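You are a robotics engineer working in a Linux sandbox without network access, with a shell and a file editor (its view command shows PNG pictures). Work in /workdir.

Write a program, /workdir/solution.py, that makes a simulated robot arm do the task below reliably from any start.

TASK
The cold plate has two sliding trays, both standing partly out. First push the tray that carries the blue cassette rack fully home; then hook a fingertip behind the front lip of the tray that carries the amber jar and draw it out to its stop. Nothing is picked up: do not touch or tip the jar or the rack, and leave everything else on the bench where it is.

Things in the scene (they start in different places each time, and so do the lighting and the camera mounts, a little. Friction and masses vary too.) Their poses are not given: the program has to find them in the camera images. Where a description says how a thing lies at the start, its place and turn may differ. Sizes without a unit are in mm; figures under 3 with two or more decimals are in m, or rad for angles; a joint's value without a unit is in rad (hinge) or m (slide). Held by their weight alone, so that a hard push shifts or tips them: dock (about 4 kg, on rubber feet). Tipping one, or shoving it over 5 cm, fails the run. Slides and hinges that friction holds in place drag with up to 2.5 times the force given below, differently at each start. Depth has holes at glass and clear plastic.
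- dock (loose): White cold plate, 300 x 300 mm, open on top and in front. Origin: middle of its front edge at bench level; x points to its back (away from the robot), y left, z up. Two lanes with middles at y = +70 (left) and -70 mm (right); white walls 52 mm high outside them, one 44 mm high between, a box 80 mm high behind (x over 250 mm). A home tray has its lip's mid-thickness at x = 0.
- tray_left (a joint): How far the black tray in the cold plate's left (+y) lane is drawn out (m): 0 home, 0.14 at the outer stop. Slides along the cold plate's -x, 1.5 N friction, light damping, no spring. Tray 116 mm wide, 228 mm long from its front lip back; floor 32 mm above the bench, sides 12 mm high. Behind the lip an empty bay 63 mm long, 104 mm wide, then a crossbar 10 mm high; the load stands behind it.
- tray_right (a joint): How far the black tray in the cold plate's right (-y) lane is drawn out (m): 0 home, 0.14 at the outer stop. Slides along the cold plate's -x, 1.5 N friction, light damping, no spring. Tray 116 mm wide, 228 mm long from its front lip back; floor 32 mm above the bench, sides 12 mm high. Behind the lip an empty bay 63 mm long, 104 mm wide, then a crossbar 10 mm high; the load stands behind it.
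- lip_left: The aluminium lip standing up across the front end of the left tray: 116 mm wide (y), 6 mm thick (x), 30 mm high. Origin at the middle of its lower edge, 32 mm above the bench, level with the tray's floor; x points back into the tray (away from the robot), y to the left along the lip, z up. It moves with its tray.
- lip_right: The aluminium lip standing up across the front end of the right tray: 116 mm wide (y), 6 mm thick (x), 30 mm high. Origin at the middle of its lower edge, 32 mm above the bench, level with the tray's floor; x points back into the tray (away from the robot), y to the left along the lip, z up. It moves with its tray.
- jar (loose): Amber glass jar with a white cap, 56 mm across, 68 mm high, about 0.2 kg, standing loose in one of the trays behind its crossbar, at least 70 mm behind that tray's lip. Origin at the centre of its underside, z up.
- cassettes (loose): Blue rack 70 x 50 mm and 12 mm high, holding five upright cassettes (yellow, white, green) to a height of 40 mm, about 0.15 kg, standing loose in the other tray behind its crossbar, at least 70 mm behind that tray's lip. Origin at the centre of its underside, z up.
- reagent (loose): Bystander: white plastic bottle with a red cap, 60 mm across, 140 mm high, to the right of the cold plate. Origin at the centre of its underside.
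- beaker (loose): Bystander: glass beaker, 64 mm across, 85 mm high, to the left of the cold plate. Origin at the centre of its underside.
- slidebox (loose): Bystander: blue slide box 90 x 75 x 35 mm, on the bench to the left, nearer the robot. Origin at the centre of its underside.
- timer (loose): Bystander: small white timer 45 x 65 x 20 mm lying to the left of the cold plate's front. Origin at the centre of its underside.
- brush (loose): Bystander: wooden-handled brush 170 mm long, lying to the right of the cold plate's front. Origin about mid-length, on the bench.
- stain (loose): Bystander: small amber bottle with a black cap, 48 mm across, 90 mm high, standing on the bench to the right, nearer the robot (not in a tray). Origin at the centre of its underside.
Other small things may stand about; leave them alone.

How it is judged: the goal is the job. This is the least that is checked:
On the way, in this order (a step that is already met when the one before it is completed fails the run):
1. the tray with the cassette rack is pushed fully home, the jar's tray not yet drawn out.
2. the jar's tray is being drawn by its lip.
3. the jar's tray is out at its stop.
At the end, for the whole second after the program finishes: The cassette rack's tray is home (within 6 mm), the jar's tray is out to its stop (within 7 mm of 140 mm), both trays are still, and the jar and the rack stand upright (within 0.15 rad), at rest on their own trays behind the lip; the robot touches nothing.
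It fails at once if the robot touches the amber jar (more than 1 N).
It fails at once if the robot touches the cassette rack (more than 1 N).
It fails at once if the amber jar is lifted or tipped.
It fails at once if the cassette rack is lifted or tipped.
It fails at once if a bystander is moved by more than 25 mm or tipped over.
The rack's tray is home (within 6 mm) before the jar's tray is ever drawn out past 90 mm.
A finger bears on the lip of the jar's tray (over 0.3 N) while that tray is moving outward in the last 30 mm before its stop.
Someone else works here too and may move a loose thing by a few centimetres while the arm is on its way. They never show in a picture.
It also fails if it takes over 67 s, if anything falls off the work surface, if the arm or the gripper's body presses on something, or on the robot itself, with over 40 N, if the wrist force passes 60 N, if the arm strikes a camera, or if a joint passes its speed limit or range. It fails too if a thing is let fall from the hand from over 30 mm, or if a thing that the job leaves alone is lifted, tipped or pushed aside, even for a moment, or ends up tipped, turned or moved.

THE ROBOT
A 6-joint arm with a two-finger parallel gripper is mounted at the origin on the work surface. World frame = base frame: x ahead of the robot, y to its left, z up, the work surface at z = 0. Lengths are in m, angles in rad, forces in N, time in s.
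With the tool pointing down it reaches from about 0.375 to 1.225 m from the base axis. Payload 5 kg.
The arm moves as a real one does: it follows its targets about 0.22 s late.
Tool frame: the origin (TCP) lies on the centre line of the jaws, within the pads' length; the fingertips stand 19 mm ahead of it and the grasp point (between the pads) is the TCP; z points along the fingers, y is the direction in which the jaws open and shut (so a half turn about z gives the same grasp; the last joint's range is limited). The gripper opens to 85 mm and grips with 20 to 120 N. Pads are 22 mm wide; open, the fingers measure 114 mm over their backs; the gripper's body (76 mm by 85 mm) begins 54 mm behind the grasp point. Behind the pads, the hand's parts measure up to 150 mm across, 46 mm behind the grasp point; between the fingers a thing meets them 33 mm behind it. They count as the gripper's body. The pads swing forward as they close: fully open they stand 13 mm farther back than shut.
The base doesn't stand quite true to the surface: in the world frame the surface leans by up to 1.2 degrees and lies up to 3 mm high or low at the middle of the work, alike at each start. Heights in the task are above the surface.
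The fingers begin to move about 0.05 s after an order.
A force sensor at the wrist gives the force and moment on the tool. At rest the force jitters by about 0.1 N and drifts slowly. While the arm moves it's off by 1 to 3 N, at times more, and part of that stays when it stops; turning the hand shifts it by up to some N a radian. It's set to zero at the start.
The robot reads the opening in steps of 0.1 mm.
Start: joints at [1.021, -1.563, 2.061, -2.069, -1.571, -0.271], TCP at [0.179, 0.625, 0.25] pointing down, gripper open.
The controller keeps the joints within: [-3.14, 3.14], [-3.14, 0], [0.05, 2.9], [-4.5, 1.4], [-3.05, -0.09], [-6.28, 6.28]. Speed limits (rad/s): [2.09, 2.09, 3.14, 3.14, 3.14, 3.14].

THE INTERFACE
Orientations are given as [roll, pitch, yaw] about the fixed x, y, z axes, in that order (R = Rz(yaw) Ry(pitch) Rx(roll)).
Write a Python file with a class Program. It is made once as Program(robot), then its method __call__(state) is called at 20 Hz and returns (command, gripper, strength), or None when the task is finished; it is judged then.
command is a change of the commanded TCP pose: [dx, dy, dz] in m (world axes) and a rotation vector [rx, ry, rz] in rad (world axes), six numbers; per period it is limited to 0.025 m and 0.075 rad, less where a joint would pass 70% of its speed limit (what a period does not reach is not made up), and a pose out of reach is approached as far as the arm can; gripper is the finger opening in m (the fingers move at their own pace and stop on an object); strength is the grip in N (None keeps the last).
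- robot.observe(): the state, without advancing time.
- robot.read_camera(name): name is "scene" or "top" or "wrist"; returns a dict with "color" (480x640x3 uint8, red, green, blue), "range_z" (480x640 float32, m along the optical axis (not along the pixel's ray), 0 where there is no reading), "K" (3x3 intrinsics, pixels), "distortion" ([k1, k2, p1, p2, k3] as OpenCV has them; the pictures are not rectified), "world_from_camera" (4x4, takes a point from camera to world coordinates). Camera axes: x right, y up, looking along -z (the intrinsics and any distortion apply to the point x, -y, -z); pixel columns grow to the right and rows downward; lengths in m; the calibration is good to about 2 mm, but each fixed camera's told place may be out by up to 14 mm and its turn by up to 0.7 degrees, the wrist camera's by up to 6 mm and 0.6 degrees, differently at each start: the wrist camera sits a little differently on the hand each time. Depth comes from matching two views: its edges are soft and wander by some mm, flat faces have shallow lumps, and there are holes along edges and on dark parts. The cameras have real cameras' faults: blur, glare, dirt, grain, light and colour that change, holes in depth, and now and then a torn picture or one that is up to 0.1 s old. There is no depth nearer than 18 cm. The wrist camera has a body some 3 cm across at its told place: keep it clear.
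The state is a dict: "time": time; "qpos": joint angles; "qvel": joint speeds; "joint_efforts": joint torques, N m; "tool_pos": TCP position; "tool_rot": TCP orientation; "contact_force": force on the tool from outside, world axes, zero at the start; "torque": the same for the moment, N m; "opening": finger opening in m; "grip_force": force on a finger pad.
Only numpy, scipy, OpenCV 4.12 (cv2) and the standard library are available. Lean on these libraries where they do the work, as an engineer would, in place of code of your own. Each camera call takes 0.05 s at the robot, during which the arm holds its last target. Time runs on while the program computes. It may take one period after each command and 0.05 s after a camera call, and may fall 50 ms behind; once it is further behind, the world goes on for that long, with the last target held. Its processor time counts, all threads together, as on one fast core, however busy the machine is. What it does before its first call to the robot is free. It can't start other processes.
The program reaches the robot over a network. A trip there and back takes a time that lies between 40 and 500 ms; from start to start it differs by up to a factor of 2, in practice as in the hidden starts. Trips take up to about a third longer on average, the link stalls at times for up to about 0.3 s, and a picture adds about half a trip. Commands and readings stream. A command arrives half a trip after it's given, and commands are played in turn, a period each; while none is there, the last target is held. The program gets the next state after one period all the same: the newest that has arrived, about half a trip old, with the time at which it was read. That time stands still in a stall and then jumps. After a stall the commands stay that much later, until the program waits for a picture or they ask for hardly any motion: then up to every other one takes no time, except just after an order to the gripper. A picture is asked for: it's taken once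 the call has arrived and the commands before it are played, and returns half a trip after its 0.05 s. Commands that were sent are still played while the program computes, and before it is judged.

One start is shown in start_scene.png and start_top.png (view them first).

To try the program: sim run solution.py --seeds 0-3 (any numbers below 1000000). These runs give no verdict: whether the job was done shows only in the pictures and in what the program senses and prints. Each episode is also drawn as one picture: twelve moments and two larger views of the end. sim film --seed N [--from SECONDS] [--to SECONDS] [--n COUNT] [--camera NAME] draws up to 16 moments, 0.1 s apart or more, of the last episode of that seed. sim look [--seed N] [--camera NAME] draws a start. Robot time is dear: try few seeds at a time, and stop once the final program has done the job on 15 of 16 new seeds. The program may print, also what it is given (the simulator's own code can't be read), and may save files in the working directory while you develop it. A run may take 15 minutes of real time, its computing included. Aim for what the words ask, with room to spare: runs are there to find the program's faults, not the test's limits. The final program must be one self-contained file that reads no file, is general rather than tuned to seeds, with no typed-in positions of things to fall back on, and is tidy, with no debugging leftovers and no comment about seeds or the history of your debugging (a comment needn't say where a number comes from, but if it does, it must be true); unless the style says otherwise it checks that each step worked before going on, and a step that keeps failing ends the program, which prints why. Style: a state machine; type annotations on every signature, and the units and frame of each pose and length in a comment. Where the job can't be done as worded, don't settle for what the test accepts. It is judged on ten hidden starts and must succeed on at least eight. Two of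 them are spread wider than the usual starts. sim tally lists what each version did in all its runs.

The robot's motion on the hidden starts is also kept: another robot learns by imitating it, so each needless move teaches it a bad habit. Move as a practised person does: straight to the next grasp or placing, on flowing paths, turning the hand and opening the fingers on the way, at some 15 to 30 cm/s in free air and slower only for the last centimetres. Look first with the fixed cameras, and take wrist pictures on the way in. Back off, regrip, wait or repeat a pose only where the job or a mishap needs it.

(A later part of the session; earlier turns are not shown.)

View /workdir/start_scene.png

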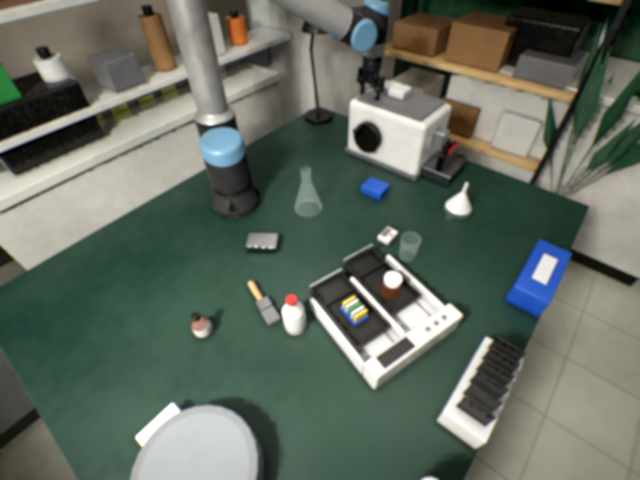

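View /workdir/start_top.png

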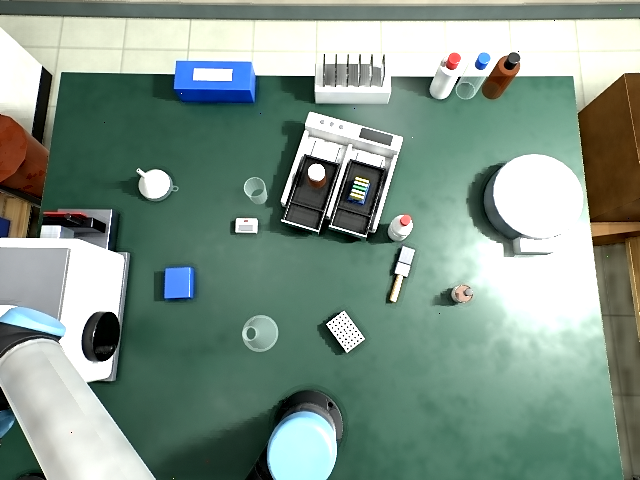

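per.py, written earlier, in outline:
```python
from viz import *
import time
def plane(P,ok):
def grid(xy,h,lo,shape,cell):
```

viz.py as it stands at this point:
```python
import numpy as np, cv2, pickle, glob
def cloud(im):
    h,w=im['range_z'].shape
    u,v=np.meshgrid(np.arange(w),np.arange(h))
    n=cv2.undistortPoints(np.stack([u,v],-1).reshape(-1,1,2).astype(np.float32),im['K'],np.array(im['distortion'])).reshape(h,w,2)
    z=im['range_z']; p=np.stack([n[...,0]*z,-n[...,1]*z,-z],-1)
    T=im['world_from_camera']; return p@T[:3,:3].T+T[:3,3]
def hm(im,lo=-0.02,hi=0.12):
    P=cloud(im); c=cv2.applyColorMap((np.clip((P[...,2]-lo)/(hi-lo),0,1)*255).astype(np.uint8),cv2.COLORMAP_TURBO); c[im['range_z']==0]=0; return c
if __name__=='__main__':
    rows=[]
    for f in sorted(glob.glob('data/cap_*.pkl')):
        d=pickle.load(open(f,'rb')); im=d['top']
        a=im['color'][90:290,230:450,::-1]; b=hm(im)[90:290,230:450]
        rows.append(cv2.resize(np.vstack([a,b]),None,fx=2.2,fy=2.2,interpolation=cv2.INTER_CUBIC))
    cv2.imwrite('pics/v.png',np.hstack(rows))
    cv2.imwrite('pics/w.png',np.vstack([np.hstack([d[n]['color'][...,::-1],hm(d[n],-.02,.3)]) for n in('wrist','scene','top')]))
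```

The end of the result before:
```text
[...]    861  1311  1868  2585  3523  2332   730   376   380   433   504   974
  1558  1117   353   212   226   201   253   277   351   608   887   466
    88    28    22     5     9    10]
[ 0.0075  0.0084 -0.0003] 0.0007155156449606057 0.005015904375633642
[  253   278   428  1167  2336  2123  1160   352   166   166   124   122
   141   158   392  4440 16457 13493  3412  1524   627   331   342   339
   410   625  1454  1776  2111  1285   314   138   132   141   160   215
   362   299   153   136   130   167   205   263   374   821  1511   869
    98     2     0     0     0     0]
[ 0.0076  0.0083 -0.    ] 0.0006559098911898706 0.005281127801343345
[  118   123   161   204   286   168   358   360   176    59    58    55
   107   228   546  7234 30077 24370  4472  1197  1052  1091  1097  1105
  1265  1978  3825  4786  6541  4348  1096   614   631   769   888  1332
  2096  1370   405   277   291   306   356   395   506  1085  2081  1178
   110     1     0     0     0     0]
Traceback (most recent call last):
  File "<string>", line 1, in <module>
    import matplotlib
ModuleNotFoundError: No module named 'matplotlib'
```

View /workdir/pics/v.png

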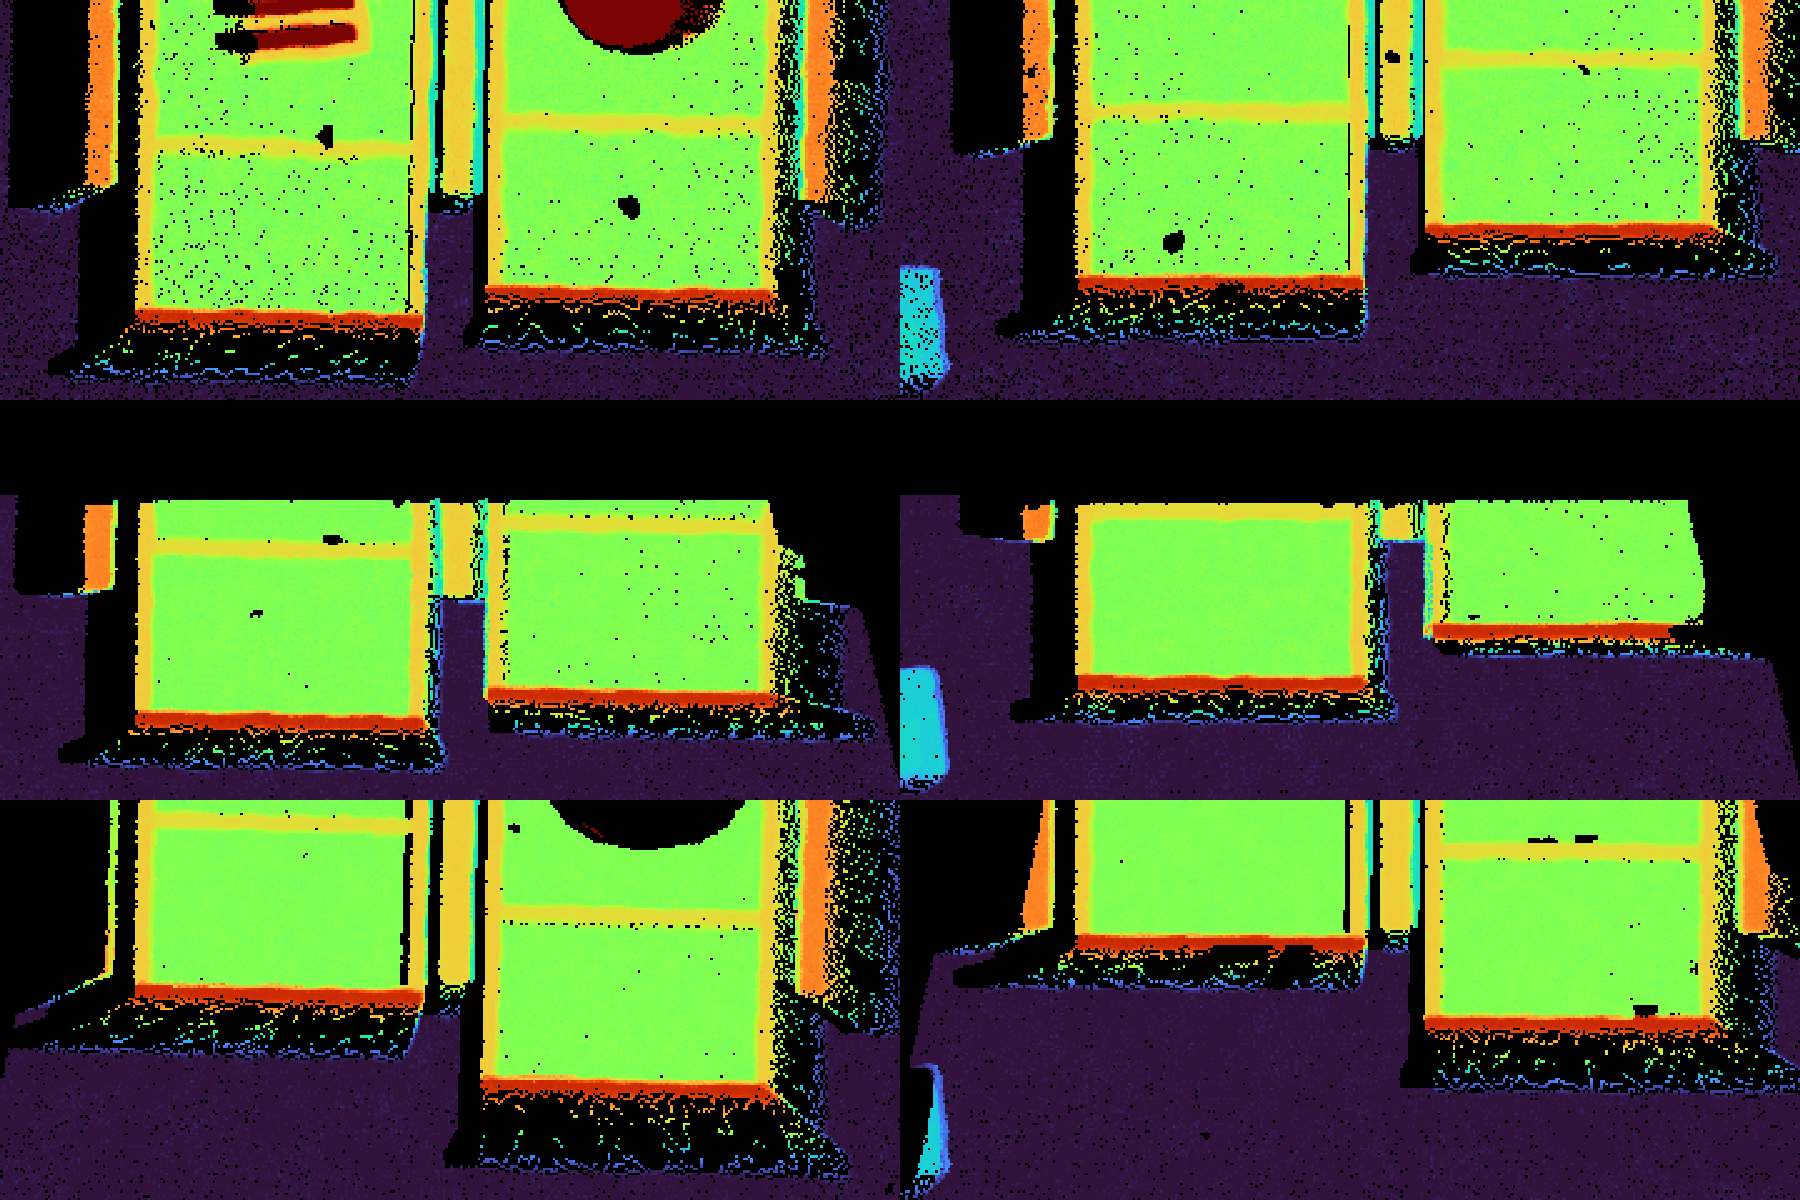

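```bash
cd /workdir; cat > t4.py <<'E'
from per import *
from scipy.ndimage import gaussian_filter1d as gf
def wplane(P,ok):
    Q=P[ok&(P[...,2]<0.022)][::7]
    A=np.c_[Q[:,:2],np.ones(len(Q))]; c=np.array([0,0,np.median(Q[:,2])])
    for t in (.01,.005,.003,.002):
        m=np.abs(A@c-Q[:,2])<t; c=np.linalg.lstsq(A[m],Q[m,2],rcond=None)[0]
    return c
def strip(im,img,c,o,a,xs,ys,h):
    X,Y=np.meshgrid(xs,ys,indexing='ij');R=np.array([[np.cos(a),-np.sin(a)],[np.sin(a),np.cos(a)]])
    xy=np.stack([X,Y],-1)@R.T+o;n=np.r_[-c[:2],1];W=np.dstack([xy,xy@c[:2]+c[2]])+h*n
    T=im['world_from_camera'];p=(W-T[:3,3])@T[:3,:3];K=im['K']
    u=K[0,0]*p[...,0]/-p[...,2]+K[0,2];v=K[1,1]*p[...,1]/p[...,2]+K[1,2]
    return cv2.remap(img,u.astype('f4'),v.astype('f4'),cv2.INTER_LINEAR,borderValue=np.nan)
import warnings;warnings.simplefilter('ignore')
tiles=[]
for k,f in enumerate(sorted(glob.glob('data/ex_*.pkl'))):
    log,pics,(a,o,c)=pickle.load(open(f,'rb'))
    a+=[-.019,-.002][k];oy=[-.0035,-.006][k];o=o+oy*np.array([-np.sin(a),np.cos(a)])
    for i in range(1,7):
        im=pics[i][1];P=cloud(im);ok=im['range_z']>0;c=wplane(P,ok)
        H=np.where(ok,P[...,2]-P[...,:2]@c[:2]-c[2],np.nan).astype('f4');G=im['color'].astype('f4').mean(2)
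        xs=np.arange(-.09,.03,.00025);r=[];t=[]
        for y,w,h in((.144,.003,.052),(.07,.04,.062),(0,.003,.044),(-.07,.04,.062),(-.144,.003,.052)):
            ys=y+np.linspace(-w,w,21);p=np.nanmean(strip(im,H,c,o,a,xs,ys,h),1);g=np.nanmean(strip(im,G,c,o,a,xs,ys,h),1);m=np.isfinite(p)
            j=np.argmax(p>h/2)
            if j==0: r.append((np.nan,np.nan));t.append(np.zeros((48,40)));continue
            p=np.interp(xs,xs[m],p[m]);j=np.argmax(p>h/2);d=gf(g,2,order=1);jj=j-12+np.argmax(d[j-12:j+12]) if j>12 else j
            r.append((xs[j]*1e3,xs[jj]*1e3));t.append(strip(im,G,c,o,a,xs[j]+np.arange(24,-24,-1)*.0004,y+np.arange(20,-20,-1)*.0005,h))
        tiles.append(np.hstack(t));r=np.array(r);print(k,i,'depth',r[:,0].round(1),'col',r[:,1].round(1))
cv2.imwrite('pics/v.png',cv2.resize(np.nan_to_num(np.hstack([np.vstack(tiles[:6]),np.vstack(tiles[6:])])),None,fx=4,fy=4))
E
python3 t4.py
```

View /workdir/pics/v.png

```text
0 1 depth [-16.7 -71.  -17.2 -58.2 -17.5] col [-17.  -71.  -17.  -58.5 -17.2]
0 2 depth [-16.5 -71.2 -16.5 -58.2 -16.5] col [-17.  -70.7 -17.2 -58.2 -17. ]
0 3 depth [-18.2 -72.  -17.7 -59.2 -18. ] col [-18.5 -71.7 -18.5 -59.5 -18.5]
0 4 depth [-18.2 -71.7 -18.2 -60.    nan] col [-18.2 -71.7 -18.2 -59.2   nan]
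0 5 depth [  nan -70.7 -16.5 -58.5 -16.5] col [  nan -70.7 -16.5 -58.  -16.5]
0 6 depth [-12.  -21.5 -13.2 -55.5 -14. ] col [-12.  -21.2 -13.2 -55.2 -14.2]
1 1 depth [  nan -56.  -60.5 -34.7 -35.5] col [  nan -56.5 -61.  -34.5 -36.5]
1 2 depth [  nan -56.  -60.5 -34.5 -33.7] col [  nan -56.2 -61.2 -34.5 -36.5]
1 3 depth [  nan -55.7 -59.2 -34.5 -37. ] col [  nan -56.5 -59.7 -34.7 -35.7]
1 4 depth [  nan -55.7 -59.5 -34.5   nan] col [  nan -56.2 -59.5 -34.5   nan]
1 5 depth [  nan -55.5 -56.7 -34.  -38. ] col [  nan -55.7 -59.7 -34.2 -38.2]
1 6 depth [  nan   0.3  -0.2 -31.2 -34.7] col [  nan   0.3  -3.2 -31.2 -35.5]
[ WARN:0@0.764] global loadsave.cpp:1063 imwrite_ Unsupported depth image for selected encoder is fallbacked to CV_8U.
```

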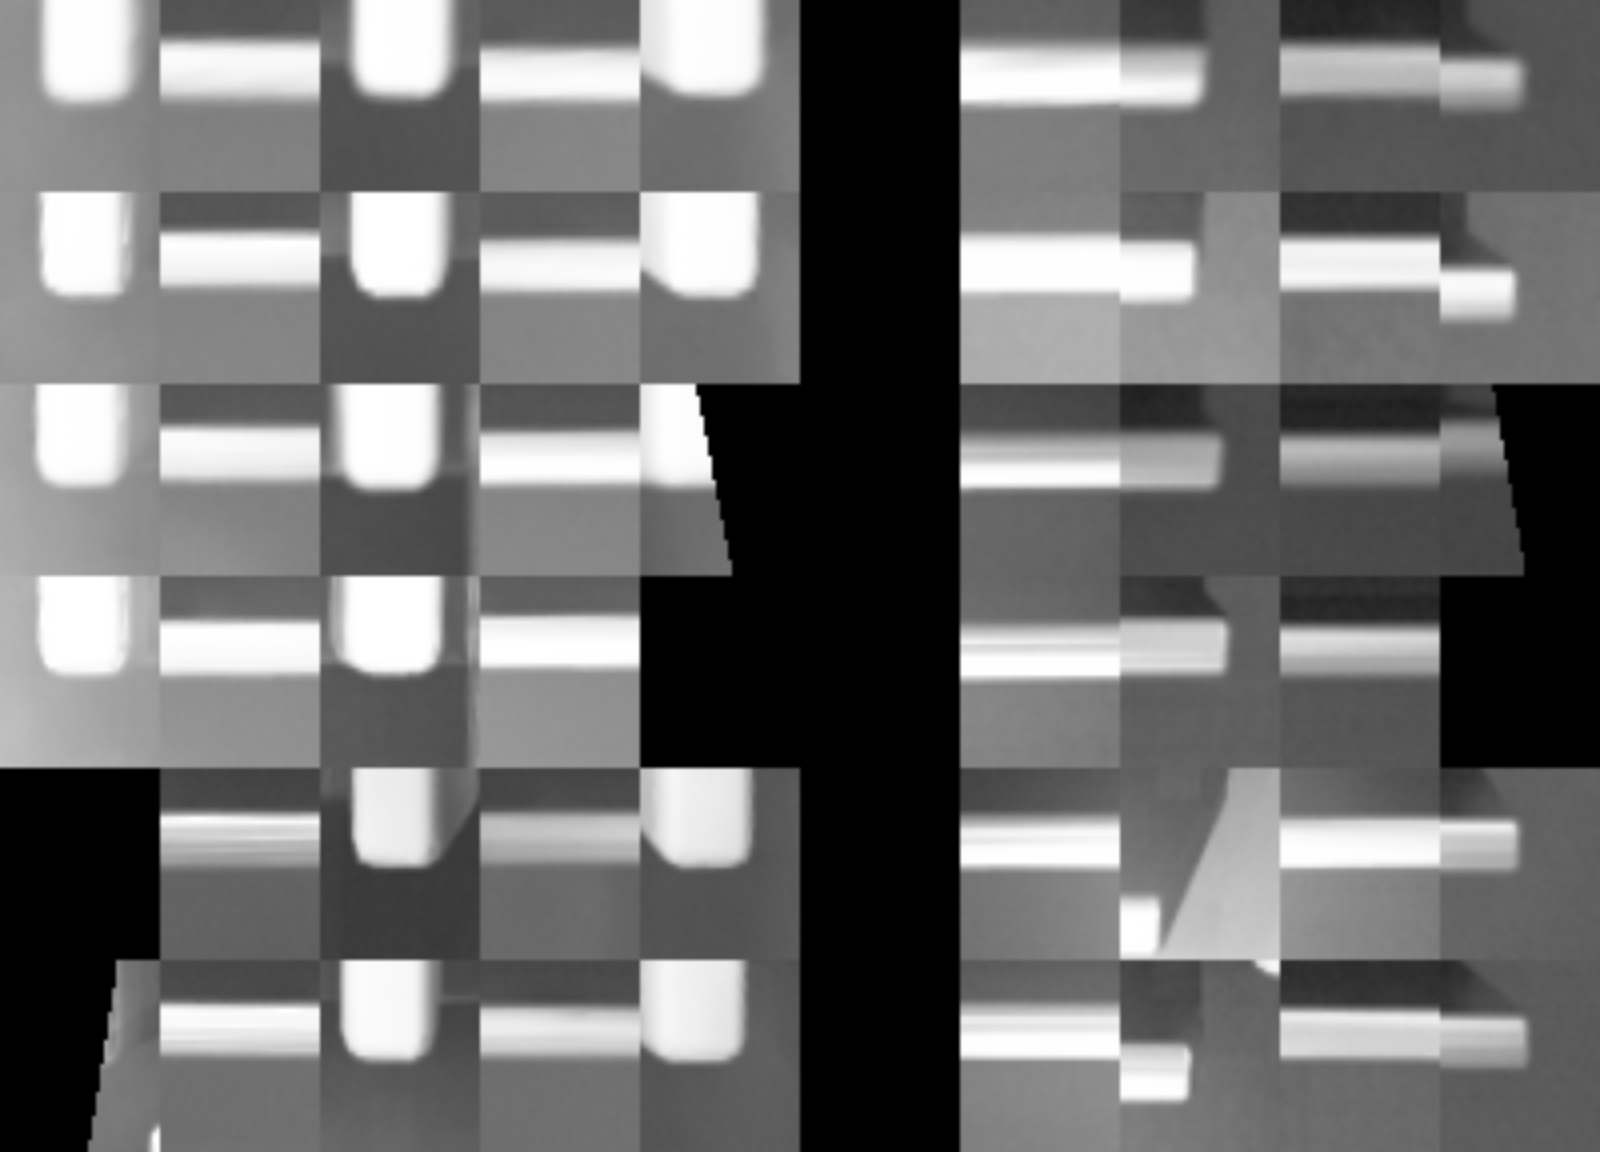

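```bash
cd /workdir; cat > solution.py <<'E'
"""Push the cassette rack's tray home, then draw the jar's tray out to its stop.

A fixed camera finds the cold plate and tells the trays apart. The wrist camera
measures how far each tray has to slide and checks the result. The arm is too
stiff and too late to feel for a stop at speed, so the light first touch on the
lip anchors the measured travel, and the hand eases into the stop from there.

Units: m, rad, N, s. Frames:
  world  the robot's base: x ahead, y left, z up.
  dock   origin at the middle of the cold plate's front edge, x to its back,
         y left; heights are measured from the bench.
"""
from __future__ import annotations

from dataclasses import dataclass, replace
from enum import Enum, auto
from typing import Any, Generator, Iterator, Sequence

import cv2
import numpy as np
from scipy.ndimage import gaussian_filter1d, maximum_filter1d
from scipy.optimize import least_squares

Array = np.ndarray
Patch = tuple[float, float, float, float, float]

PERIOD = 0.05  # s

# The cold plate (m, dock frame).
LANES = (0.070, -0.070)  # y of the left and the right tray's middle
STROKE = 0.140  # from home to the outer stop
LIP_HALF = 0.003  # half the lip's thickness along x
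LIP_TOP = 0.062  # height
WALL_END = 0.0057  # x of the walls' front ends, as the wrist camera sees them
WALLS = ((0.144, 0.052), (0.0, 0.044), (-0.144, 0.052))  # y, height
# Level patches as (x from, x to, y from, y to, height).
PLATE_PATCHES: tuple[Patch, ...] = (
    *((WALL_END, 0.250, y - 0.006, y + 0.006, top) for y, top in WALLS),
    *((-0.025, WALL_END, y - 0.006, y + 0.006, 0.0) for y, _ in WALLS),
    (0.250, 0.300, -0.150, 0.150, 0.080),
    (0.305, 0.325, -0.150, 0.150, 0.0),
    (0.0, 0.300, 0.155, 0.170, 0.0),
    (0.0, 0.300, -0.170, -0.155, 0.0),
)
# The same for a tray, measured from the middle of its lip.
TRAY_PATCHES: tuple[Patch, ...] = (
    (-LIP_HALF, LIP_HALF, -0.058, 0.058, LIP_TOP),
    (0.005, 0.064, -0.052, 0.052, 0.032),
    (-0.035, -0.005, -0.058, 0.058, 0.0),
)

# The hand (m; heights are the TCP's above the bench).
FINGER_HALF = 0.011  # half the pads' width, along the dock's x
WORK_HEIGHT = 0.066  # fingertips halfway down the lip
CLEAR_HEIGHT = 0.105  # fingertips well above the lips
LOOK_HEIGHT = 0.170  # the wall ends and the lips fit in one wrist picture
HOOK_LOOK_HEIGHT = 0.140  # the lips are just within the wrist camera's depth range
START_LIFT = 0.045  # rise that takes the hand off whatever it starts above
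RELEASE = 0.006  # back-off from a lip before rising

# Speeds (m/s) and accelerations (m/s^2).
FREE_SPEED, FREE_ACCEL = 0.30, 0.7
SLIDE_SPEED, SLIDE_ACCEL = 0.12, 0.25
TOUCH_SPEED = 0.020
CREEP_SPEED = 0.002

# Sliding a tray (m along its travel, N).
CAMERA_DOUBT = 0.008  # how far a lip may be from where the wrist camera puts it
TOUCHED_DOUBT = 0.004  # the same, once a touch has shown the camera's offset
APPROACH_GAP = 0.009  # room left for the finger beyond that doubt
SEAT = 0.0003  # how far past the expected stop the target is put
CREEP_LEAD = 0.0013  # how far the target may lead the hand while creeping
TOUCH_FORCE = 0.8  # least rise that counts as the tray's drag
STOP_FORCE = 4.0  # rise over that drag that counts as the stop
BLOCKED_FORCE = 10.0  # rise over free air that ends a stroke anywhere
IN_PLACE = 0.003  # a tray seen this near its goal is there

MAX_TRIES = 3


# ---------------------------------------------------------------- perception
def turn(yaw: float) -> Array:
    """The 2x2 rotation by yaw (rad)."""
    return np.array([[np.cos(yaw), -np.sin(yaw)], [np.sin(yaw), np.cos(yaw)]])


@dataclass(frozen=True)
class Dock:
    """Where the cold plate and its trays are."""

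    origin: Array  # x, y (m, world)
    yaw: float  # rad, about the world's z
    bench: Array  # a, b, c of the bench z = a x + b y + c (m, world)
    out: Array  # how far the left and the right tray are drawn out (m)

    def to_world(self, points: Array | Sequence[float]) -> Array:
        """Take (..., 3) points from the dock frame to the world (m)."""
        points = np.asarray(points, float)
        normal = np.append(-self.bench[:2], 1.0)
        xy = points[..., :2] @ turn(self.yaw).T + self.origin
        z = xy @ self.bench[:2] + self.bench[2]
        return np.concatenate([xy, z[..., None]], -1) + points[..., 2:] * normal

    def from_world(self, points: Array) -> Array:
        """Take (..., 3) points from the world to the dock frame (m)."""
        height = points[..., 2:] - (points[..., :2] @ self.bench[:2])[..., None] - self.bench[2]
        xy = points[..., :2] + height * self.bench[:2] - self.origin
        return np.concatenate([xy @ turn(self.yaw), height], -1)


class View:
    """One picture, its point cloud (m, world) and the bench plane seen in it."""

    def __init__(self, picture: dict[str, Any], stride: int) -> None:
        self.grey = cv2.cvtColor(picture["color"], cv2.COLOR_RGB2GRAY).astype(np.float32)
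        self.depth = np.where(picture["range_z"] > 0, picture["range_z"], np.nan).astype(np.float32)
        self.intrinsics = np.asarray(picture["K"], float)
        self.distortion = np.asarray(picture["distortion"], float)
        pose = np.asarray(picture["world_from_camera"], float)
        self.axes = pose[:3, :3] * [1, -1, -1]  # world from OpenCV's camera axes
        self.eye = pose[:3, 3]  # m, world
        rows, cols = (stride * i for i in np.nonzero(self.depth[::stride, ::stride] > 0))
        if len(rows) < 1000:
            raise LookupError("the picture has almost no depth")
        pixels = np.stack([cols, rows], -1).astype(np.float32)[:, None]
        rays = cv2.undistortPoints(pixels, self.intrinsics, self.distortion)[:, 0]
        rays = np.column_stack([rays, np.ones(len(rays))])
        self.points = rays * self.depth[rows, cols, None] @ self.axes.T + self.eye
        self.bench = self._fit_bench()

    def _fit_bench(self) -> Array:
        """a, b, c of the plane z = a x + b y + c (m, world), by trimmed least squares."""
        near = self.points[::5]
        near = near[np.abs(near[:, 2]) < 0.045]
        if len(near) < 200:
            raise LookupError("the bench is not in the picture")
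        design = np.column_stack([near[:, :2], np.ones(len(near))])
        plane = np.array([0.0, 0.0, np.percentile(near[:, 2], 20)])
        for band in (0.015, 0.010, 0.007, 0.005, 0.004):  # m
            flat = np.abs(design @ plane - near[:, 2]) < band
            plane = np.linalg.lstsq(design[flat], near[flat, 2], rcond=None)[0]
        return plane

    def sample(self, dock: Dock, points: Array) -> tuple[Array, Array]:
        """Grey level and height (m) seen toward a grid of points (m, dock); NaN if unseen."""
        local = (dock.to_world(points) - self.eye) @ self.axes
        pixels = cv2.projectPoints(
            local.reshape(-1, 3), np.zeros(3), np.zeros(3), self.intrinsics, self.distortion
        )[0].reshape(*points.shape[:2], 2).astype(np.float32)
        grey = cv2.remap(self.grey, pixels, None, cv2.INTER_LINEAR, borderValue=np.nan)
        depth = cv2.remap(self.depth, pixels, None, cv2.INTER_NEAREST, borderValue=np.nan)
        eye_height = dock.from_world(self.eye)[2]
        return grey, eye_height + (points[..., 2] - eye_height) * depth / local[..., 2]


def patch_votes(heights: Array, patches: Sequence[Patch], cell: float, slack: float) -> Array:
    """For each cell of a height map (m), the area (m^2) that fits the patches placed there,
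    less the area that is off by more than about slack (m). Unseen cells count for nothing."""
    votes = np.zeros_like(heights)
    fits = {
        level: np.nan_to_num(2 * cv2.exp(-np.square((heights - level) / slack)) - 1)
        for level in {patch[4] for patch in patches}
    }
    for x0, x1, y0, y1, level in patches:
        row, col = round(x0 / cell + 0.5), round(y0 / cell + 0.5)
        size = max(1, round((y1 - y0) / cell)), max(1, round((x1 - x0) / cell))
        sums = cv2.boxFilter(
            fits[level], -1, size, anchor=(0, 0), normalize=False, borderType=cv2.BORDER_CONSTANT
        )
        votes += np.roll(sums, (-row, -col), (0, 1))
    return votes * cell**2


def match_dock(
    view: View, guess: Dock, reach: float, turns: Array, cell: float, slack: float
) -> tuple[Dock, float]:
    """The best fit of the cold plate's shape within reach (m) of the guess and turned from it
    by one of turns (rad), on a grid of cell (m); and its vote (m^2)."""
    guess = replace(guess, bench=view.bench)
    low = np.array([-0.19 - reach, -0.18 - reach])  # the map's corner (m, dock)
    shape = np.ceil((np.array([0.33 + reach, 0.18 + reach]) - low) / cell).astype(int)
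    xs, ys = (low[i] + (np.arange(shape[i]) + 0.5) * cell for i in (0, 1))
    allowed = (np.abs(xs)[:, None] <= reach) & (np.abs(ys) <= reach)
    points = guess.from_world(view.points)
    points = points[np.hypot(points[:, 0], points[:, 1]) < 0.38 + 1.5 * reach]
    span = round(STROKE / cell / 2) + 2  # cells to either side of mid-stroke
    middle = round(STROKE / cell / 2)
    shifts = [round(y / cell) for y in LANES]
    best, best_vote = guess, -np.inf
    for angle in turns:
        index = np.floor((points[:, :2] @ turn(angle) - low) / cell).astype(int)
        inside = (index[:, 0] >= 0) & (index[:, 0] < shape[0])
        inside &= (index[:, 1] >= 0) & (index[:, 1] < shape[1])
        flat = (index[:, 0] * shape[1] + index[:, 1])[inside]
        count = np.bincount(flat, minlength=shape.prod())
        total = np.bincount(flat, points[inside, 2], shape.prod())
        heights = (total / np.where(count > 0, count, np.nan)).reshape(shape).astype(np.float32)
        tray = patch_votes(heights, TRAY_PATCHES, cell, slack)
        tray_anywhere = np.roll(maximum_filter1d(tray, 2 * span + 1, axis=0), middle, 0)
        votes = patch_votes(heights, PLATE_PATCHES, cell, slack)
        votes += sum(np.roll(tray_anywhere, -shift, 1) for shift in shifts)
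        row, col = np.unravel_index(np.argmax(np.where(allowed, votes, -np.inf)), votes.shape)
        if votes[row, col] > best_vote:
            best_vote = float(votes[row, col])
            steps = np.arange(middle - span, middle + span + 1)
            out = [steps[np.argmax(tray[row - steps, col + shift])] * cell for shift in shifts]
            yaw = guess.yaw + angle
            origin = guess.origin + turn(yaw) @ [xs[row], ys[col]]
            best = Dock(origin, yaw, view.bench, np.array(out))
    return best, best_vote


def find_dock(view: View) -> Dock:
    """Search the bench ahead of the robot for the cold plate, in a fixed camera's view."""
    workspace = Dock(np.array([0.65, 0.0]), 0.0, view.bench, np.zeros(2))  # middle of the search
    rough, _ = match_dock(view, workspace, 0.35, np.radians(np.arange(-60, 61, 5)), 0.007, 0.018)
    dock, vote = match_dock(view, rough, 0.02, np.radians(np.arange(-4, 5)), 0.004, 0.016)
    if vote < 0.015:
        raise LookupError("nothing on the bench has the cold plate's shape")
    return dock


def find_jar_lane(view: View, dock: Dock) -> int:
    """The index in LANES of the jar's tray: its cap stands about 30 mm above the cassettes."""
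    x, y, height = dock.from_world(view.points).T  # m, dock
    leads = []
    for lane, out in zip(LANES, dock.out):
        load = height[(np.abs(y - lane) < 0.050) & (x + out > 0.065) & (x + out < 0.220)]
        cap = np.count_nonzero((load > 0.086) & (load < 0.120))
        cassettes = np.count_nonzero((load > 0.056) & (load < 0.080))
        leads.append((cap - cassettes) / max(len(load), 1))
    if abs(leads[0] - leads[1]) < 0.06:
        raise LookupError("the jar cannot be told from the rack")
    return int(np.argmax(leads))


def front_edge(view: View, dock: Dock, near: Sequence[float], half_width: float) -> float | None:
    """x (m, dock) of the top front edge expected at the point near (m, dock), if it shows.
    Depth finds the step up from the bench; the grey image sharpens it where it can."""
    x, y, top = near
    pitch = 0.00025  # m
    xs = x + np.arange(-48, 49) * pitch
    grid = np.meshgrid(xs, y + np.linspace(-half_width, half_width, 9), [top], indexing="ij")
    grey, height = view.sample(dock, np.stack(grid, -1)[:, :, 0])
    seen = np.isfinite(height)
    rows = seen.sum(1) >= 3
    profile = np.nansum(height, 1)[rows] / seen.sum(1)[rows]
    raised = np.flatnonzero(profile > top / 2)
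    if len(raised) == 0 or raised[0] == 0 or abs(profile.max() - top) > 0.010:
        return None
    before, after = xs[rows][raised[0] - 1], xs[rows][raised[0]]
    if after - before > 0.004:
        return None
    edge = (before + after) / 2
    slope = np.nan_to_num(gaussian_filter1d(grey.mean(1), 2.0, order=1))
    slope[np.abs(xs - edge) > 0.002] = 0.0
    if slope.max() < 2.0:
        return float(edge)
    return float(np.average(xs, weights=np.maximum(slope - 0.6 * slope.max(), 0.0)))


def measure_dock(view: View, dock: Dock) -> Dock:
    """Sharpen a fit on the wall ends and the lips' front edges in a wrist view."""
    marks = [(None, (WALL_END, y, top), 0.003) for y, top in WALLS]
    for tray, lane in enumerate(LANES):
        face = -dock.out[tray] - LIP_HALF
        marks += [(tray, (face, lane + y, LIP_TOP), 0.006) for y in np.linspace(-0.048, 0.048, 7)]
    # Unknowns: the plate's shift along x, its turn, and each tray's shift outward.
    rows, offsets = [], []
    for tray, near, half_width in marks:
        edge = front_edge(view, dock, near, half_width)
        if edge is not None:
            rows.append([1.0, -near[1], -float(tray == 0), -float(tray == 1)])
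            offsets.append(edge - near[0])
    design = np.reshape(rows, (-1, 4))
    on_lips = np.count_nonzero(design[:, 2:], axis=0)
    if on_lips.min() < 1 or on_lips.max() < 3 or on_lips.sum() == len(design):
        raise LookupError("the lips and the wall ends do not all show")
    start = np.linalg.lstsq(design, offsets, rcond=None)[0]
    fit = least_squares(lambda p: design @ p - offsets, start, loss="soft_l1", f_scale=0.0003)
    if np.percentile(np.abs(fit.fun), 75) > 0.001:
        raise LookupError("the edges in the wrist picture disagree")
    origin = dock.origin + turn(dock.yaw) @ [fit.x[0], 0.0]
    return Dock(origin, dock.yaw + fit.x[1], dock.bench, dock.out + fit.x[2:])


def find_touch(places: Array, forces: Array) -> float | None:
    """The place (m) at which the resisting force (N) stepped up to a tray's drag, if it has.
    Across a gap in the readings it errs early, which makes the hand stop short."""
    count = len(forces)
    split = np.arange(3, count - 2)
    if len(split) == 0:
        return None
    before = np.cumsum(forces)[split - 1]
    rise = (forces.sum() - before) / (count - split) - before / split
    best = int(np.argmax(rise * np.sqrt(split * (count - split))))
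    if rise[best] < TOUCH_FORCE:
        return None
    free, pressed = places[split[best] - 1], places[split[best]]
    return float(free + min(pressed - free, 1.5 * TOUCH_SPEED * PERIOD) / 2)


# -------------------------------------------------------------------- motion
def rounded_path(corners: Sequence[Array], radii: Sequence[float]) -> tuple[Array, Array]:
    """Evenly spaced points (m, world) along a polyline whose inner corners are rounded over
    radii (m), and the distance (m) of each from the start."""
    pieces = [corners[0][None]]
    t = np.linspace(0.0, 1.0, 60)[:, None]
    for last, corner, following, radius in zip(corners, corners[1:], corners[2:], radii):
        ends = []
        for other in (pieces[-1][-1], following):
            length = max(float(np.linalg.norm(other - corner)), 1e-9)
            ends.append(corner + (other - corner) * min(radius / length, 0.9))
        pieces.append((1 - t) ** 2 * ends[0] + 2 * t * (1 - t) * corner + t**2 * ends[1])
    points = np.vstack([*pieces, corners[-1]])
    along = np.append(0.0, np.cumsum(np.linalg.norm(np.diff(points, axis=0), axis=1)))
    even = np.linspace(0.0, max(along[-1], 1e-6), int(along[-1] / 0.001) + 3)
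    return np.column_stack([np.interp(even, along, axis) for axis in points.T]), even


def timed_path(points: Array, along: Array, end_speed: float) -> Array:
    """One point (m, world) per period along a path: from rest, slower in bends, and easing
    down to end_speed (m/s) over the last centimetres."""
    bend = np.linalg.norm(np.gradient(np.gradient(points, along, axis=0), along, axis=0), axis=1)
    square = np.minimum(FREE_SPEED**2, FREE_ACCEL / np.maximum(bend, 1e-6))
    square = np.minimum(square, (end_speed + 6.0 * (along[-1] - along)) ** 2)
    square[0] = 0.0
    gain = 2 * FREE_ACCEL * along
    square = np.minimum.accumulate(square - gain) + gain
    square = np.minimum.accumulate((square + gain)[::-1])[::-1] - gain
    speed = np.sqrt(np.maximum(square, 0.0))
    times = np.append(0.0, np.cumsum(2 * np.diff(along) / (speed[1:] + speed[:-1])))
    ticks = np.linspace(0.0, times[-1], int(np.ceil(times[-1] / PERIOD)) + 1)[1:]
    return np.column_stack([np.interp(ticks, times, axis) for axis in points.T])


# ------------------------------------------------------------- state machine
class Step(Enum):
    SURVEY = auto()  # find the cold plate with a fixed camera
    APPROACH = auto()  # fly over its front, shutting the fingers
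    LOOK = auto()  # measure both trays with the wrist camera and choose what is next
    PUSH = auto()  # push the rack's tray home
    DRAW = auto()  # hook the jar's tray and draw it out
    DONE = auto()
    FAILED = auto()


Motion = Iterator[Array]  # one change of the commanded pose per period
Action = Generator[Array, None, Step]  # a motion that ends by naming the next step


class Program:
    """Runs the steps; each is a generator of commands that returns the step to follow."""

    def __init__(self, robot: Any) -> None:
        self.robot = robot
        self.state: dict[str, Any] = {}
        self.position = np.zeros(3)  # commanded TCP (m, world)
        self.yaw = 0.0  # commanded turn of the hand about the world's z (rad)
        self.opening = 0.085  # commanded (m)
        self.dock: Dock
        self.jar = self.rack = 0  # indices in LANES
        self.camera_offset: float | None = None  # felt less seen x of a lip (m, dock)
        self.tries = {step: 0 for step in Step}
        self.commands = self._run()

    def __call__(self, state: dict[str, Any]) -> tuple[Array, float, float | None] | None:
        self.state = state
        command = next(self.commands, None)
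        return None if command is None else (command, self.opening, None)

    def _run(self) -> Motion:
        self.position = np.array(self.state["tool_pos"], float)
        self.yaw = float(self.state["tool_rot"][2])
        actions = {
            Step.SURVEY: self._survey,
            Step.APPROACH: self._approach,
            Step.LOOK: self._look,
            Step.PUSH: self._push,
            Step.DRAW: self._draw,
        }
        step = Step.SURVEY
        while step in actions:
            self.tries[step] += 1
            if self.tries[step] > MAX_TRIES:
                print(f"Giving up: {step.name} did not work in {MAX_TRIES} tries.")
                return
            step = yield from actions[step]()
        print("Done: the rack's tray is home and the jar's tray is out at its stop.")

    # The steps.
    def _survey(self) -> Action:
        camera = "top" if self.tries[Step.SURVEY] % 2 else "scene"
        try:
            view = View(self.robot.read_camera(camera), stride=1)
            self.dock = find_dock(view)
            self.jar = find_jar_lane(view, self.dock)
        except LookupError as fault:
            print(f"The {camera} camera: {fault}.")
            yield from self._hold(1)
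            return Step.SURVEY
        self.rack = 1 - self.jar
        return Step.APPROACH

    def _approach(self) -> Action:
        goal = self.dock.to_world(self._look_point())
        way = goal - self.position
        lifted = self.position + way * [0.03, 0.03, 0.0] + [0.0, 0.0, START_LIFT]
        above = lifted + way * [0.75, 0.75, 0.0]
        for command in self._move([lifted, above, goal], [0.05, 0.20]):
            if np.linalg.norm(goal - self.position) < 0.75 * np.linalg.norm(way):
                self.opening = 0.0
            yield command
        return Step.LOOK

    def _look(self) -> Action:
        yield from self._hold(3)
        try:
            view = View(self.robot.read_camera("wrist"), stride=3)
            turns = np.radians(np.arange(-12, 13, 2))
            rough, vote = match_dock(view, self.dock, 0.07, turns, 0.003, 0.008)
            if vote < 0.004:
                raise LookupError("the cold plate is not in the picture")
            self.dock = rough
            self.dock = measure_dock(view, measure_dock(view, rough))
        except LookupError as fault:
            print(f"The wrist camera: {fault}.")
            wider = [-0.045, 0.0, LOOK_HEIGHT + 0.04 * self.tries[Step.LOOK]]  # m, dock
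            yield from self._move([self.dock.to_world(wider)], [])
            return Step.LOOK
        self.tries[Step.LOOK] = 0
        rack_out, jar_out = self.dock.out[[self.rack, self.jar]]
        print(f"Seen out: rack's tray {1e3 * rack_out:.1f} mm, jar's tray {1e3 * jar_out:.1f} mm.")
        if rack_out > IN_PLACE:
            return Step.PUSH
        return Step.DRAW if jar_out < STROKE - IN_PLACE else Step.DONE

    def _push(self) -> Action:
        yield from self._slide(self.rack, 0.0)
        return Step.LOOK

    def _draw(self) -> Action:
        yield from self._slide(self.jar, STROKE)
        return Step.LOOK

    # Their parts.
    def _look_point(self) -> Array:
        """The TCP's place (m, dock) for a wrist picture, on the way to what is expected next."""
        rack_out, jar_out = self.dock.out[[self.rack, self.jar]]
        if rack_out > IN_PLACE:
            return np.array([-0.045, 0.5 * LANES[self.rack], LOOK_HEIGHT])
        if jar_out < STROKE - IN_PLACE:
            return np.array([max(0.025 - jar_out, -0.06), 0.5 * LANES[self.jar], HOOK_LOOK_HEIGHT])
        return np.array([-0.070, 0.5 * LANES[self.jar], LOOK_HEIGHT + 0.02])

    def _slide(self, tray: int, goal: float) -> Motion:
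        """Lower the fingers beside a tray's lip, slide it until it is goal (m) out, and leave."""
        out, lane = float(self.dock.out[tray]), LANES[tray]
        sense = 1.0 if goal < out else -1.0  # the stroke's direction along the dock's x
        doubt = CAMERA_DOUBT if self.camera_offset is None else TOUCHED_DOUBT
        seen = -out - sense * (LIP_HALF + FINGER_HALF)  # the TCP's x at the touch (m, dock)
        touch = seen + (self.camera_offset or 0.0)
        down = touch - sense * (doubt + APPROACH_GAP)
        entry = [
            [down, lane, CLEAR_HEIGHT],
            [down, lane, WORK_HEIGHT],
            [down + sense * 0.006, lane, WORK_HEIGHT],
        ]
        yield from self._move(self.dock.to_world(entry), [0.03, 0.008], TOUCH_SPEED)
        felt = yield from self._stroke(sense, sense * touch, abs(goal - out), doubt)
        self.camera_offset = None if felt is None else sense * felt - seen

        self.dock = replace(self.dock, out=np.where(np.arange(2) == tray, goal, self.dock.out))
        up = self.dock.from_world(self.position)[0] - sense * RELEASE
        leave = [[up, lane, WORK_HEIGHT], [up, lane, CLEAR_HEIGHT + 0.015], self._look_point()]
        yield from self._move(self.dock.to_world(leave), [0.005, 0.03])

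    def _stroke(
        self, sense: float, touch: float, travel: float, doubt: float
    ) -> Generator[Array, None, float | None]:
        """Drive a tray into its stop; return where its lip was first felt, if it was.
        Places are sense * x (m, dock). The lip is expected within doubt of touch, and the
        stop lies travel beyond the lip."""
        axis = sense * turn(self.dock.yaw)[:, 0]  # world
        start = self.dock.from_world(self.position)
        place, speed = sense * start[0], TOUCH_SPEED
        readings: dict[float, tuple[float, float]] = {}  # time: place, resisting force
        felt, arrived = None, np.inf
        deadline = self.state["time"] + 14.0
        while self.state["time"] < deadline:
            now = self.state["time"]
            x, _, height = self.dock.from_world(np.asarray(self.state["tool_pos"]))
            reached, force = sense * x, -float(self.state["contact_force"][:2] @ axis)
            if height < WORK_HEIGHT + 0.015:
                readings[now] = reached, force
                places, forces = np.array(list(readings.values())).T
                if force - np.median(forces[:5]) > BLOCKED_FORCE and len(forces) > 5:
                    if arrived == np.inf and reached < touch + travel - doubt:
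                        print("The tray was blocked short of its stop.")
                        return None
                    break
                if now > arrived and force - np.median(forces[-12:]) > STOP_FORCE:
                    break
                if reached < touch + doubt + 0.010:
                    felt = find_touch(places, forces)
            end = touch + travel - doubt if felt is None else felt + travel + SEAT
            if reached > touch + travel + doubt + 0.004:
                print("No stop was felt where it was expected.")
                return None

            if place < end - 1e-5:
                cap = TOUCH_SPEED if place < touch + doubt else SLIDE_SPEED
                braking = min(np.sqrt(2 * SLIDE_ACCEL * (end - place)), 0.003 + 6.0 * (end - place))
                speed = min(cap, speed + SLIDE_ACCEL * PERIOD, braking)
                place = min(place + speed * PERIOD, end)
                arrived = np.inf
            else:
                arrived, speed = min(arrived, now), 0.0
                if now > arrived + 0.7 and place < reached + CREEP_LEAD:
                    place += CREEP_SPEED * PERIOD
            yield self._command(self.dock.to_world([sense * place, start[1], start[2]]), self.yaw)
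        return felt

    def _move(
        self, corners: Sequence[Array], radii: Sequence[float], end_speed: float = 0.012
    ) -> Motion:
        """Flow through corners (m, world), rounded over radii (m), squaring up to the dock."""
        targets = timed_path(*rounded_path([self.position, *corners], radii), end_speed)
        share = np.minimum(np.arange(1, len(targets) + 1) / (0.85 * len(targets)), 1.0)
        yaws = self.yaw + (self.dock.yaw - self.yaw) * share**2 * (3 - 2 * share)
        for target, yaw in zip(targets, yaws):
            yield self._command(target, yaw)

    def _hold(self, periods: int) -> Motion:
        for _ in range(periods):
            yield np.zeros(6)

    def _command(self, position: Array, yaw: float) -> Array:
        """The change that takes the commanded pose to position (m, world) and yaw (rad)."""
        change = np.concatenate([position - self.position, [0.0, 0.0, yaw - self.yaw]])
        self.position, self.yaw = position, yaw
        return change
E
cat > t5.py <<'E'
import solution as S, pickle, glob, time, numpy as np
def sh(d): return '%s yaw %.2f out %s'%((d.origin*1e3).round(1),np.degrees(d.yaw),(d.out*1e3).round(1))
om=S.match_dock
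def md(*a):
    r=om(*a); print('   vote %.4f'%r[1],end=''); return r
S.match_dock=md
for f in sorted(glob.glob('data/cap_*.pkl')):
    d=pickle.load(open(f,'rb'))
    for n in ('top','top2','scene'):
        t=time.process_time();v=S.View(d[n],1);k=S.find_dock(v);print(n,sh(k),S.find_jar_lane(v,k),time.process_time()-t)
for f in sorted(glob.glob('data/ex_*.pkl')):
    log,pics,_=pickle.load(open(f,'rb'));k=S.find_dock(S.View(pics[0][1],1));print(sh(k))
    for p in pics[1:]:
        t=time.process_time();v=S.View(p[1],3);r,_=S.match_dock(v,k,.07,np.radians(np.arange(-12,13,2)),.003,.008)
        try: print(' ',sh(r),'|',sh(S.measure_dock(v,S.measure_dock(v,r))),time.process_time()-t)
        except LookupError as e: print(sh(r),e)
E
python3 t5.py
```

```text
   vote 0.0353   vote 0.0359top [512.3 163.1] yaw -3.00 out [56. 32.] 1 0.77136045
   vote 0.0338   vote 0.0354top2 [508.3 163.3] yaw -3.00 out [56. 32.] 1 0.8050621999999998
   vote 0.0341   vote 0.0282scene [520.9 144.1] yaw -2.00 out [56. 36.] 1 0.7302471800000001
   vote 0.0370   vote 0.0357top [528.9 -48.1] yaw -6.00 out [48. 36.] 1 0.7607816700000005
   vote 0.0368   vote 0.0366top2 [528.9 -48.1] yaw -6.00 out [48. 36.] 1 0.7449034999999995
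   vote 0.0369   vote 0.0341scene [508.9 -36.3] yaw -7.00 out [52. 36.] 1 0.7286808100000002
   vote 0.0365   vote 0.0342top [572.6 -93.5] yaw 3.00 out [28. 44.] 1 0.7544874589999999
   vote 0.0375   vote 0.0349top2 [572.6 -93.5] yaw 3.00 out [32. 44.] 1 0.7897049000000003
   vote 0.0384   vote 0.0358scene [568.5 -83.9] yaw 4.00 out [32. 48.] 1 0.7307150499999997
   vote 0.0360   vote 0.0355top [592.8  -5.4] yaw 8.00 out [68. 36.] 1 0.7913118600000004
   vote 0.0361   vote 0.0353top2 [592.8  -5.4] yaw 8.00 out [68. 36.] 1 0.7788012899999988
   vote 0.0371   vote 0.0331scene [574.8  -1.6] yaw 8.00 out [72. 36.] 1 0.7420597400000002
   vote 0.0370   vote 0.0357[528.9 -48.1] yaw -6.00 out [48. 36.]
   vote 0.0176[468.2 -47.3] yaw -6.00 out [ 3. -6.] the lips and the wall ends do not all show
   vote 0.0172[468.2 -47.3] yaw -6.00 out [ 3. -6.] the lips and the wall ends do not all show
   vote 0.0176[468.3 -45.2] yaw -8.00 out [ 6. -6.] the lips and the wall ends do not all show
   vote 0.0178[468.2 -47.3] yaw -6.00 out [ 6. -6.] the lips and the wall ends do not all show
   vote 0.0119[477.2 -48.2] yaw -6.00 out [12.  3.] the lips and the wall ends do not all show
   vote 0.0149  [507.  -51.4] yaw -6.00 out [-6. 30.] | [514.  -52.1] yaw -7.34 out [-0.7 32.8] 0.061009109999998756
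   vote 0.0353   vote 0.0359[512.3 163.1] yaw -3.00 out [56. 32.]
   vote 0.0178[478.1 150.4] yaw -3.00 out [18. -6.] the lips and the wall ends do not all show
   vote 0.0175[475.1 150.6] yaw -3.00 out [15. -6.] the lips and the wall ends do not all show
   vote 0.0177[472.5 149.3] yaw -1.00 out [ 9. -6.] the lips and the wall ends do not all show
   vote 0.0170[472.5 146.3] yaw -1.00 out [ 9. -6.] the lips and the wall ends do not all show
   vote 0.0133[454.1 151.7] yaw -3.00 out [-6. -6.] the lips and the wall ends do not all show
   vote 0.0167  [511.  148.7] yaw -3.00 out [-6. 27.] | [519.2 148.2] yaw -3.41 out [-0.4 30.4] 0.06281523
```

```bash
cd /workdir; python3 - <<'E'
s=open('solution.py').read()
s=s.replace('''# Level patches as (x from, x to, y from, y to, height).
PLATE_PATCHES: tuple[Patch, ...] = (
    *((WALL_END, 0.250, y - 0.006, y + 0.006, top) for y, top in WALLS),
    *((-0.025, WALL_END, y - 0.006, y + 0.006, 0.0) for y, _ in WALLS),
''','''# Level patches as (x from, x to, y from, y to, height); the walls' ends count twice.
WALL_PATCHES: tuple[Patch, ...] = tuple(
    (WALL_END, back, y - 0.006, y + 0.006, top) for y, top in WALLS for back in (0.025, 0.250)
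)
PLATE_PATCHES: tuple[Patch, ...] = (
    *WALL_PATCHES,
''')
s=s.replace('''    view: View, guess: Dock, reach: float, turns: Array, cell: float, slack: float
) -> tuple[Dock, float]:
    """The best fit of the cold plate's shape within reach (m) of the guess and turned from it
    by one of turns (rad), on a grid of cell (m); and its vote (m^2)."""
''','''    view: View, guess: Dock, search: Search
) -> tuple[Dock, float]:
    """The best fit of the cold plate's shape around a guess, and its vote (m^2)."""
    reach, cell, slack = search.reach, search.cell, search.slack
''').replace('''def match_dock(
    view: View, guess: Dock, search: Search
) ->''','def match_dock(view: View, guess: Dock, search: Search) ->')
s=s.replace("for angle in turns:","for angle in np.radians(search.turns):").replace("patch_votes(heights, PLATE_PATCHES,","patch_votes(heights, search.patches,")
s=s.replace('''class View:''','''@dataclass(frozen=True)
class Search:
    """How a height map is searched for the cold plate."""

    patches: tuple[Patch, ...]  # its fixed parts
    reach: float  # largest shift from the guess (m)
    turns: range  # turns from the guess (degrees)
    cell: float  # the map's grid (m)
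    slack: float  # height error that still fits (m)


BENCH_SEARCH = Search(PLATE_PATCHES, 0.35, range(-60, 61, 6), 0.008, 0.018)
PLATE_SEARCH = Search(PLATE_PATCHES, 0.02, range(-4, 5), 0.004, 0.016)
WRIST_SEARCH = Search(WALL_PATCHES, 0.07, range(-12, 13, 2), 0.003, 0.008)


class View:''')
s=s.replace("0.35, np.radians(np.arange(-60, 61, 5)), 0.007, 0.018)","BENCH_SEARCH)").replace("0.02, np.radians(np.arange(-4, 5)), 0.004, 0.016)","PLATE_SEARCH)")
s=s.replace("            turns = np.radians(np.arange(-12, 13, 2))\n","").replace("0.07, turns, 0.003, 0.008)","WRIST_SEARCH)")
s=s.replace("np.arange(-48, 49)","np.arange(-56, 57)")
s=s.replace('''View(self.robot.read_camera(camera), stride=1)''','''View(self.robot.read_camera(camera), stride=1)''')
open('solution.py','w').write(s)
E
sed -i 's/,.07,np.radians(np.arange(-12,13,2)),.003,.008)/,S.WRIST_SEARCH)/' t5.py; python3 t5.py
python3 - <<'E'
import solution as S,pickle,glob,cProfile
d=pickle.load(open(glob.glob('data/cap*')[0],'rb'))
cProfile.run("S.find_dock(S.View(d['top'],1))",'/tmp/p')
import pstats;pstats.Stats('/tmp/p').sort_stats('tottime').print_stats(8)
E
```

```text
   vote 0.0352   vote 0.0354top [510.6 163.3] yaw -3.00 out [56. 32.] 1 0.7144156500000001
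   vote 0.0347   vote 0.0349top2 [510.6 162.8] yaw -3.00 out [56. 36.] 1 0.8217857799999999
   vote 0.0351   vote 0.0286scene [522.2 144. ] yaw -2.00 out [56. 36.] 1 0.7451965100000004
   vote 0.0386   vote 0.0354top [528.4 -47.5] yaw -7.00 out [48. 36.] 1 0.7518370999999999
   vote 0.0394   vote 0.0365top2 [528.4 -47.5] yaw -6.00 out [48. 36.] 1 0.7395370599999995
   vote 0.0385   vote 0.0354scene [509.8 -33.5] yaw -7.00 out [52. 36.] 1 0.7396794700000004
   vote 0.0349   vote 0.0338top [575.7 -92.1] yaw 3.00 out [32. 48.] 1 0.7518403600000001
   vote 0.0357   vote 0.0341top2 [575.7 -92.1] yaw 3.00 out [36. 48.] 1 0.7379887600000004
   vote 0.0386   vote 0.0360scene [566.3 -81. ] yaw 3.00 out [32. 44.] 1 0.6361092900000003
   vote 0.0372   vote 0.0350top [594.4  -5.8] yaw 8.00 out [68. 36.] 1 0.7412195500000003
   vote 0.0353   vote 0.0351top2 [594.4  -5.8] yaw 8.00 out [68. 36.] 1 0.725846129999999
   vote 0.0405   vote 0.0344scene [574.2  -3.8] yaw 8.00 out [68. 36.] 1 0.6551193299999998
   vote 0.0386   vote 0.0354[528.4 -47.5] yaw -7.00 out [48. 36.]
   vote 0.0173  [512.4 -51.1] yaw -7.00 out [51. 39.] | [510.5 -50.8] yaw -7.10 out [45.2 32.7] 0.20684514000000043
   vote 0.0168  [512.4 -51.1] yaw -7.00 out [51. 39.] | [510.6 -50.8] yaw -7.10 out [45.1 32.6] 0.13832084000000044
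   vote 0.0169  [512.4 -51.1] yaw -7.00 out [51. 39.] | [509.2 -50.7] yaw -7.00 out [44.6 32.5] 0.05269586000000004
   vote 0.0169  [512.4 -51.1] yaw -7.00 out [51. 39.] | [509.5 -50.7] yaw -6.97 out [44.9 32.7] 0.05131996999999977
   vote 0.0123  [512.4 -51.1] yaw -7.00 out [48. 36.] | [511.1 -50.9] yaw -7.10 out [45.4 32.8] 0.0504973599999996
   vote 0.0150  [515.3 -51.4] yaw -7.00 out [ 3. 39.] | [514.1 -51.3] yaw -7.34 out [-0.7 32.7] 0.051044600000000884
   vote 0.0352   vote 0.0354[510.6 163.3] yaw -3.00 out [56. 32.]
   vote 0.0174  [518.4 148.3] yaw -3.00 out [57. 36.] | [515.7 148.5] yaw -3.03 out [52.1 30.3] 0.22130075000000105
   vote 0.0172  [518.4 148.3] yaw -3.00 out [57. 36.] | [515.6 148.5] yaw -3.02 out [51.9 30.2] 0.12554037999999856
   vote 0.0173  [518.4 148.3] yaw -3.00 out [57. 36.] | [514.8 148.5] yaw -2.92 out [51.1 30. ] 0.05414234999999934
   vote 0.0166  [518.4 148.3] yaw -3.00 out [57. 36.] | [514.6 148.5] yaw -3.05 out [50.9 29.5] 0.0533083199999993
   vote 0.0133  [518.4 148.3] yaw -3.00 out [57. 36.] | [516.1 148.5] yaw -3.02 out [51.9 30.5] 0.05327605999999996
   vote 0.0166  [521.3 148.2] yaw -3.00 out [ 3. 36.] | [519.2 148.3] yaw -3.41 out [-0.4 30.4] 0.05405992000000026
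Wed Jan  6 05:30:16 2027    /tmp/p

         15132 function calls in 0.199 seconds

   Ordered by: internal time
   List reduced from 140 to 8 due to restriction <8>

   ncalls  tottime  percall  cumtime  percall filename:lineno(function)
        2    0.086    0.043    0.155    0.078 /workdir/solution.py:192(match_dock)
        1    0.018    0.018    0.018    0.018 {undistortPoints}
        2    0.016    0.008    0.016    0.008 /workdir/solution.py:106(from_world)
      390    0.010    0.000    0.010    0.000 {boxFilter}
        1    0.009    0.009    0.042    0.042 /workdir/solution.py:132(__init__)
       60    0.006    0.000    0.039    0.001 /workdir/solution.py:174(patch_votes)
```

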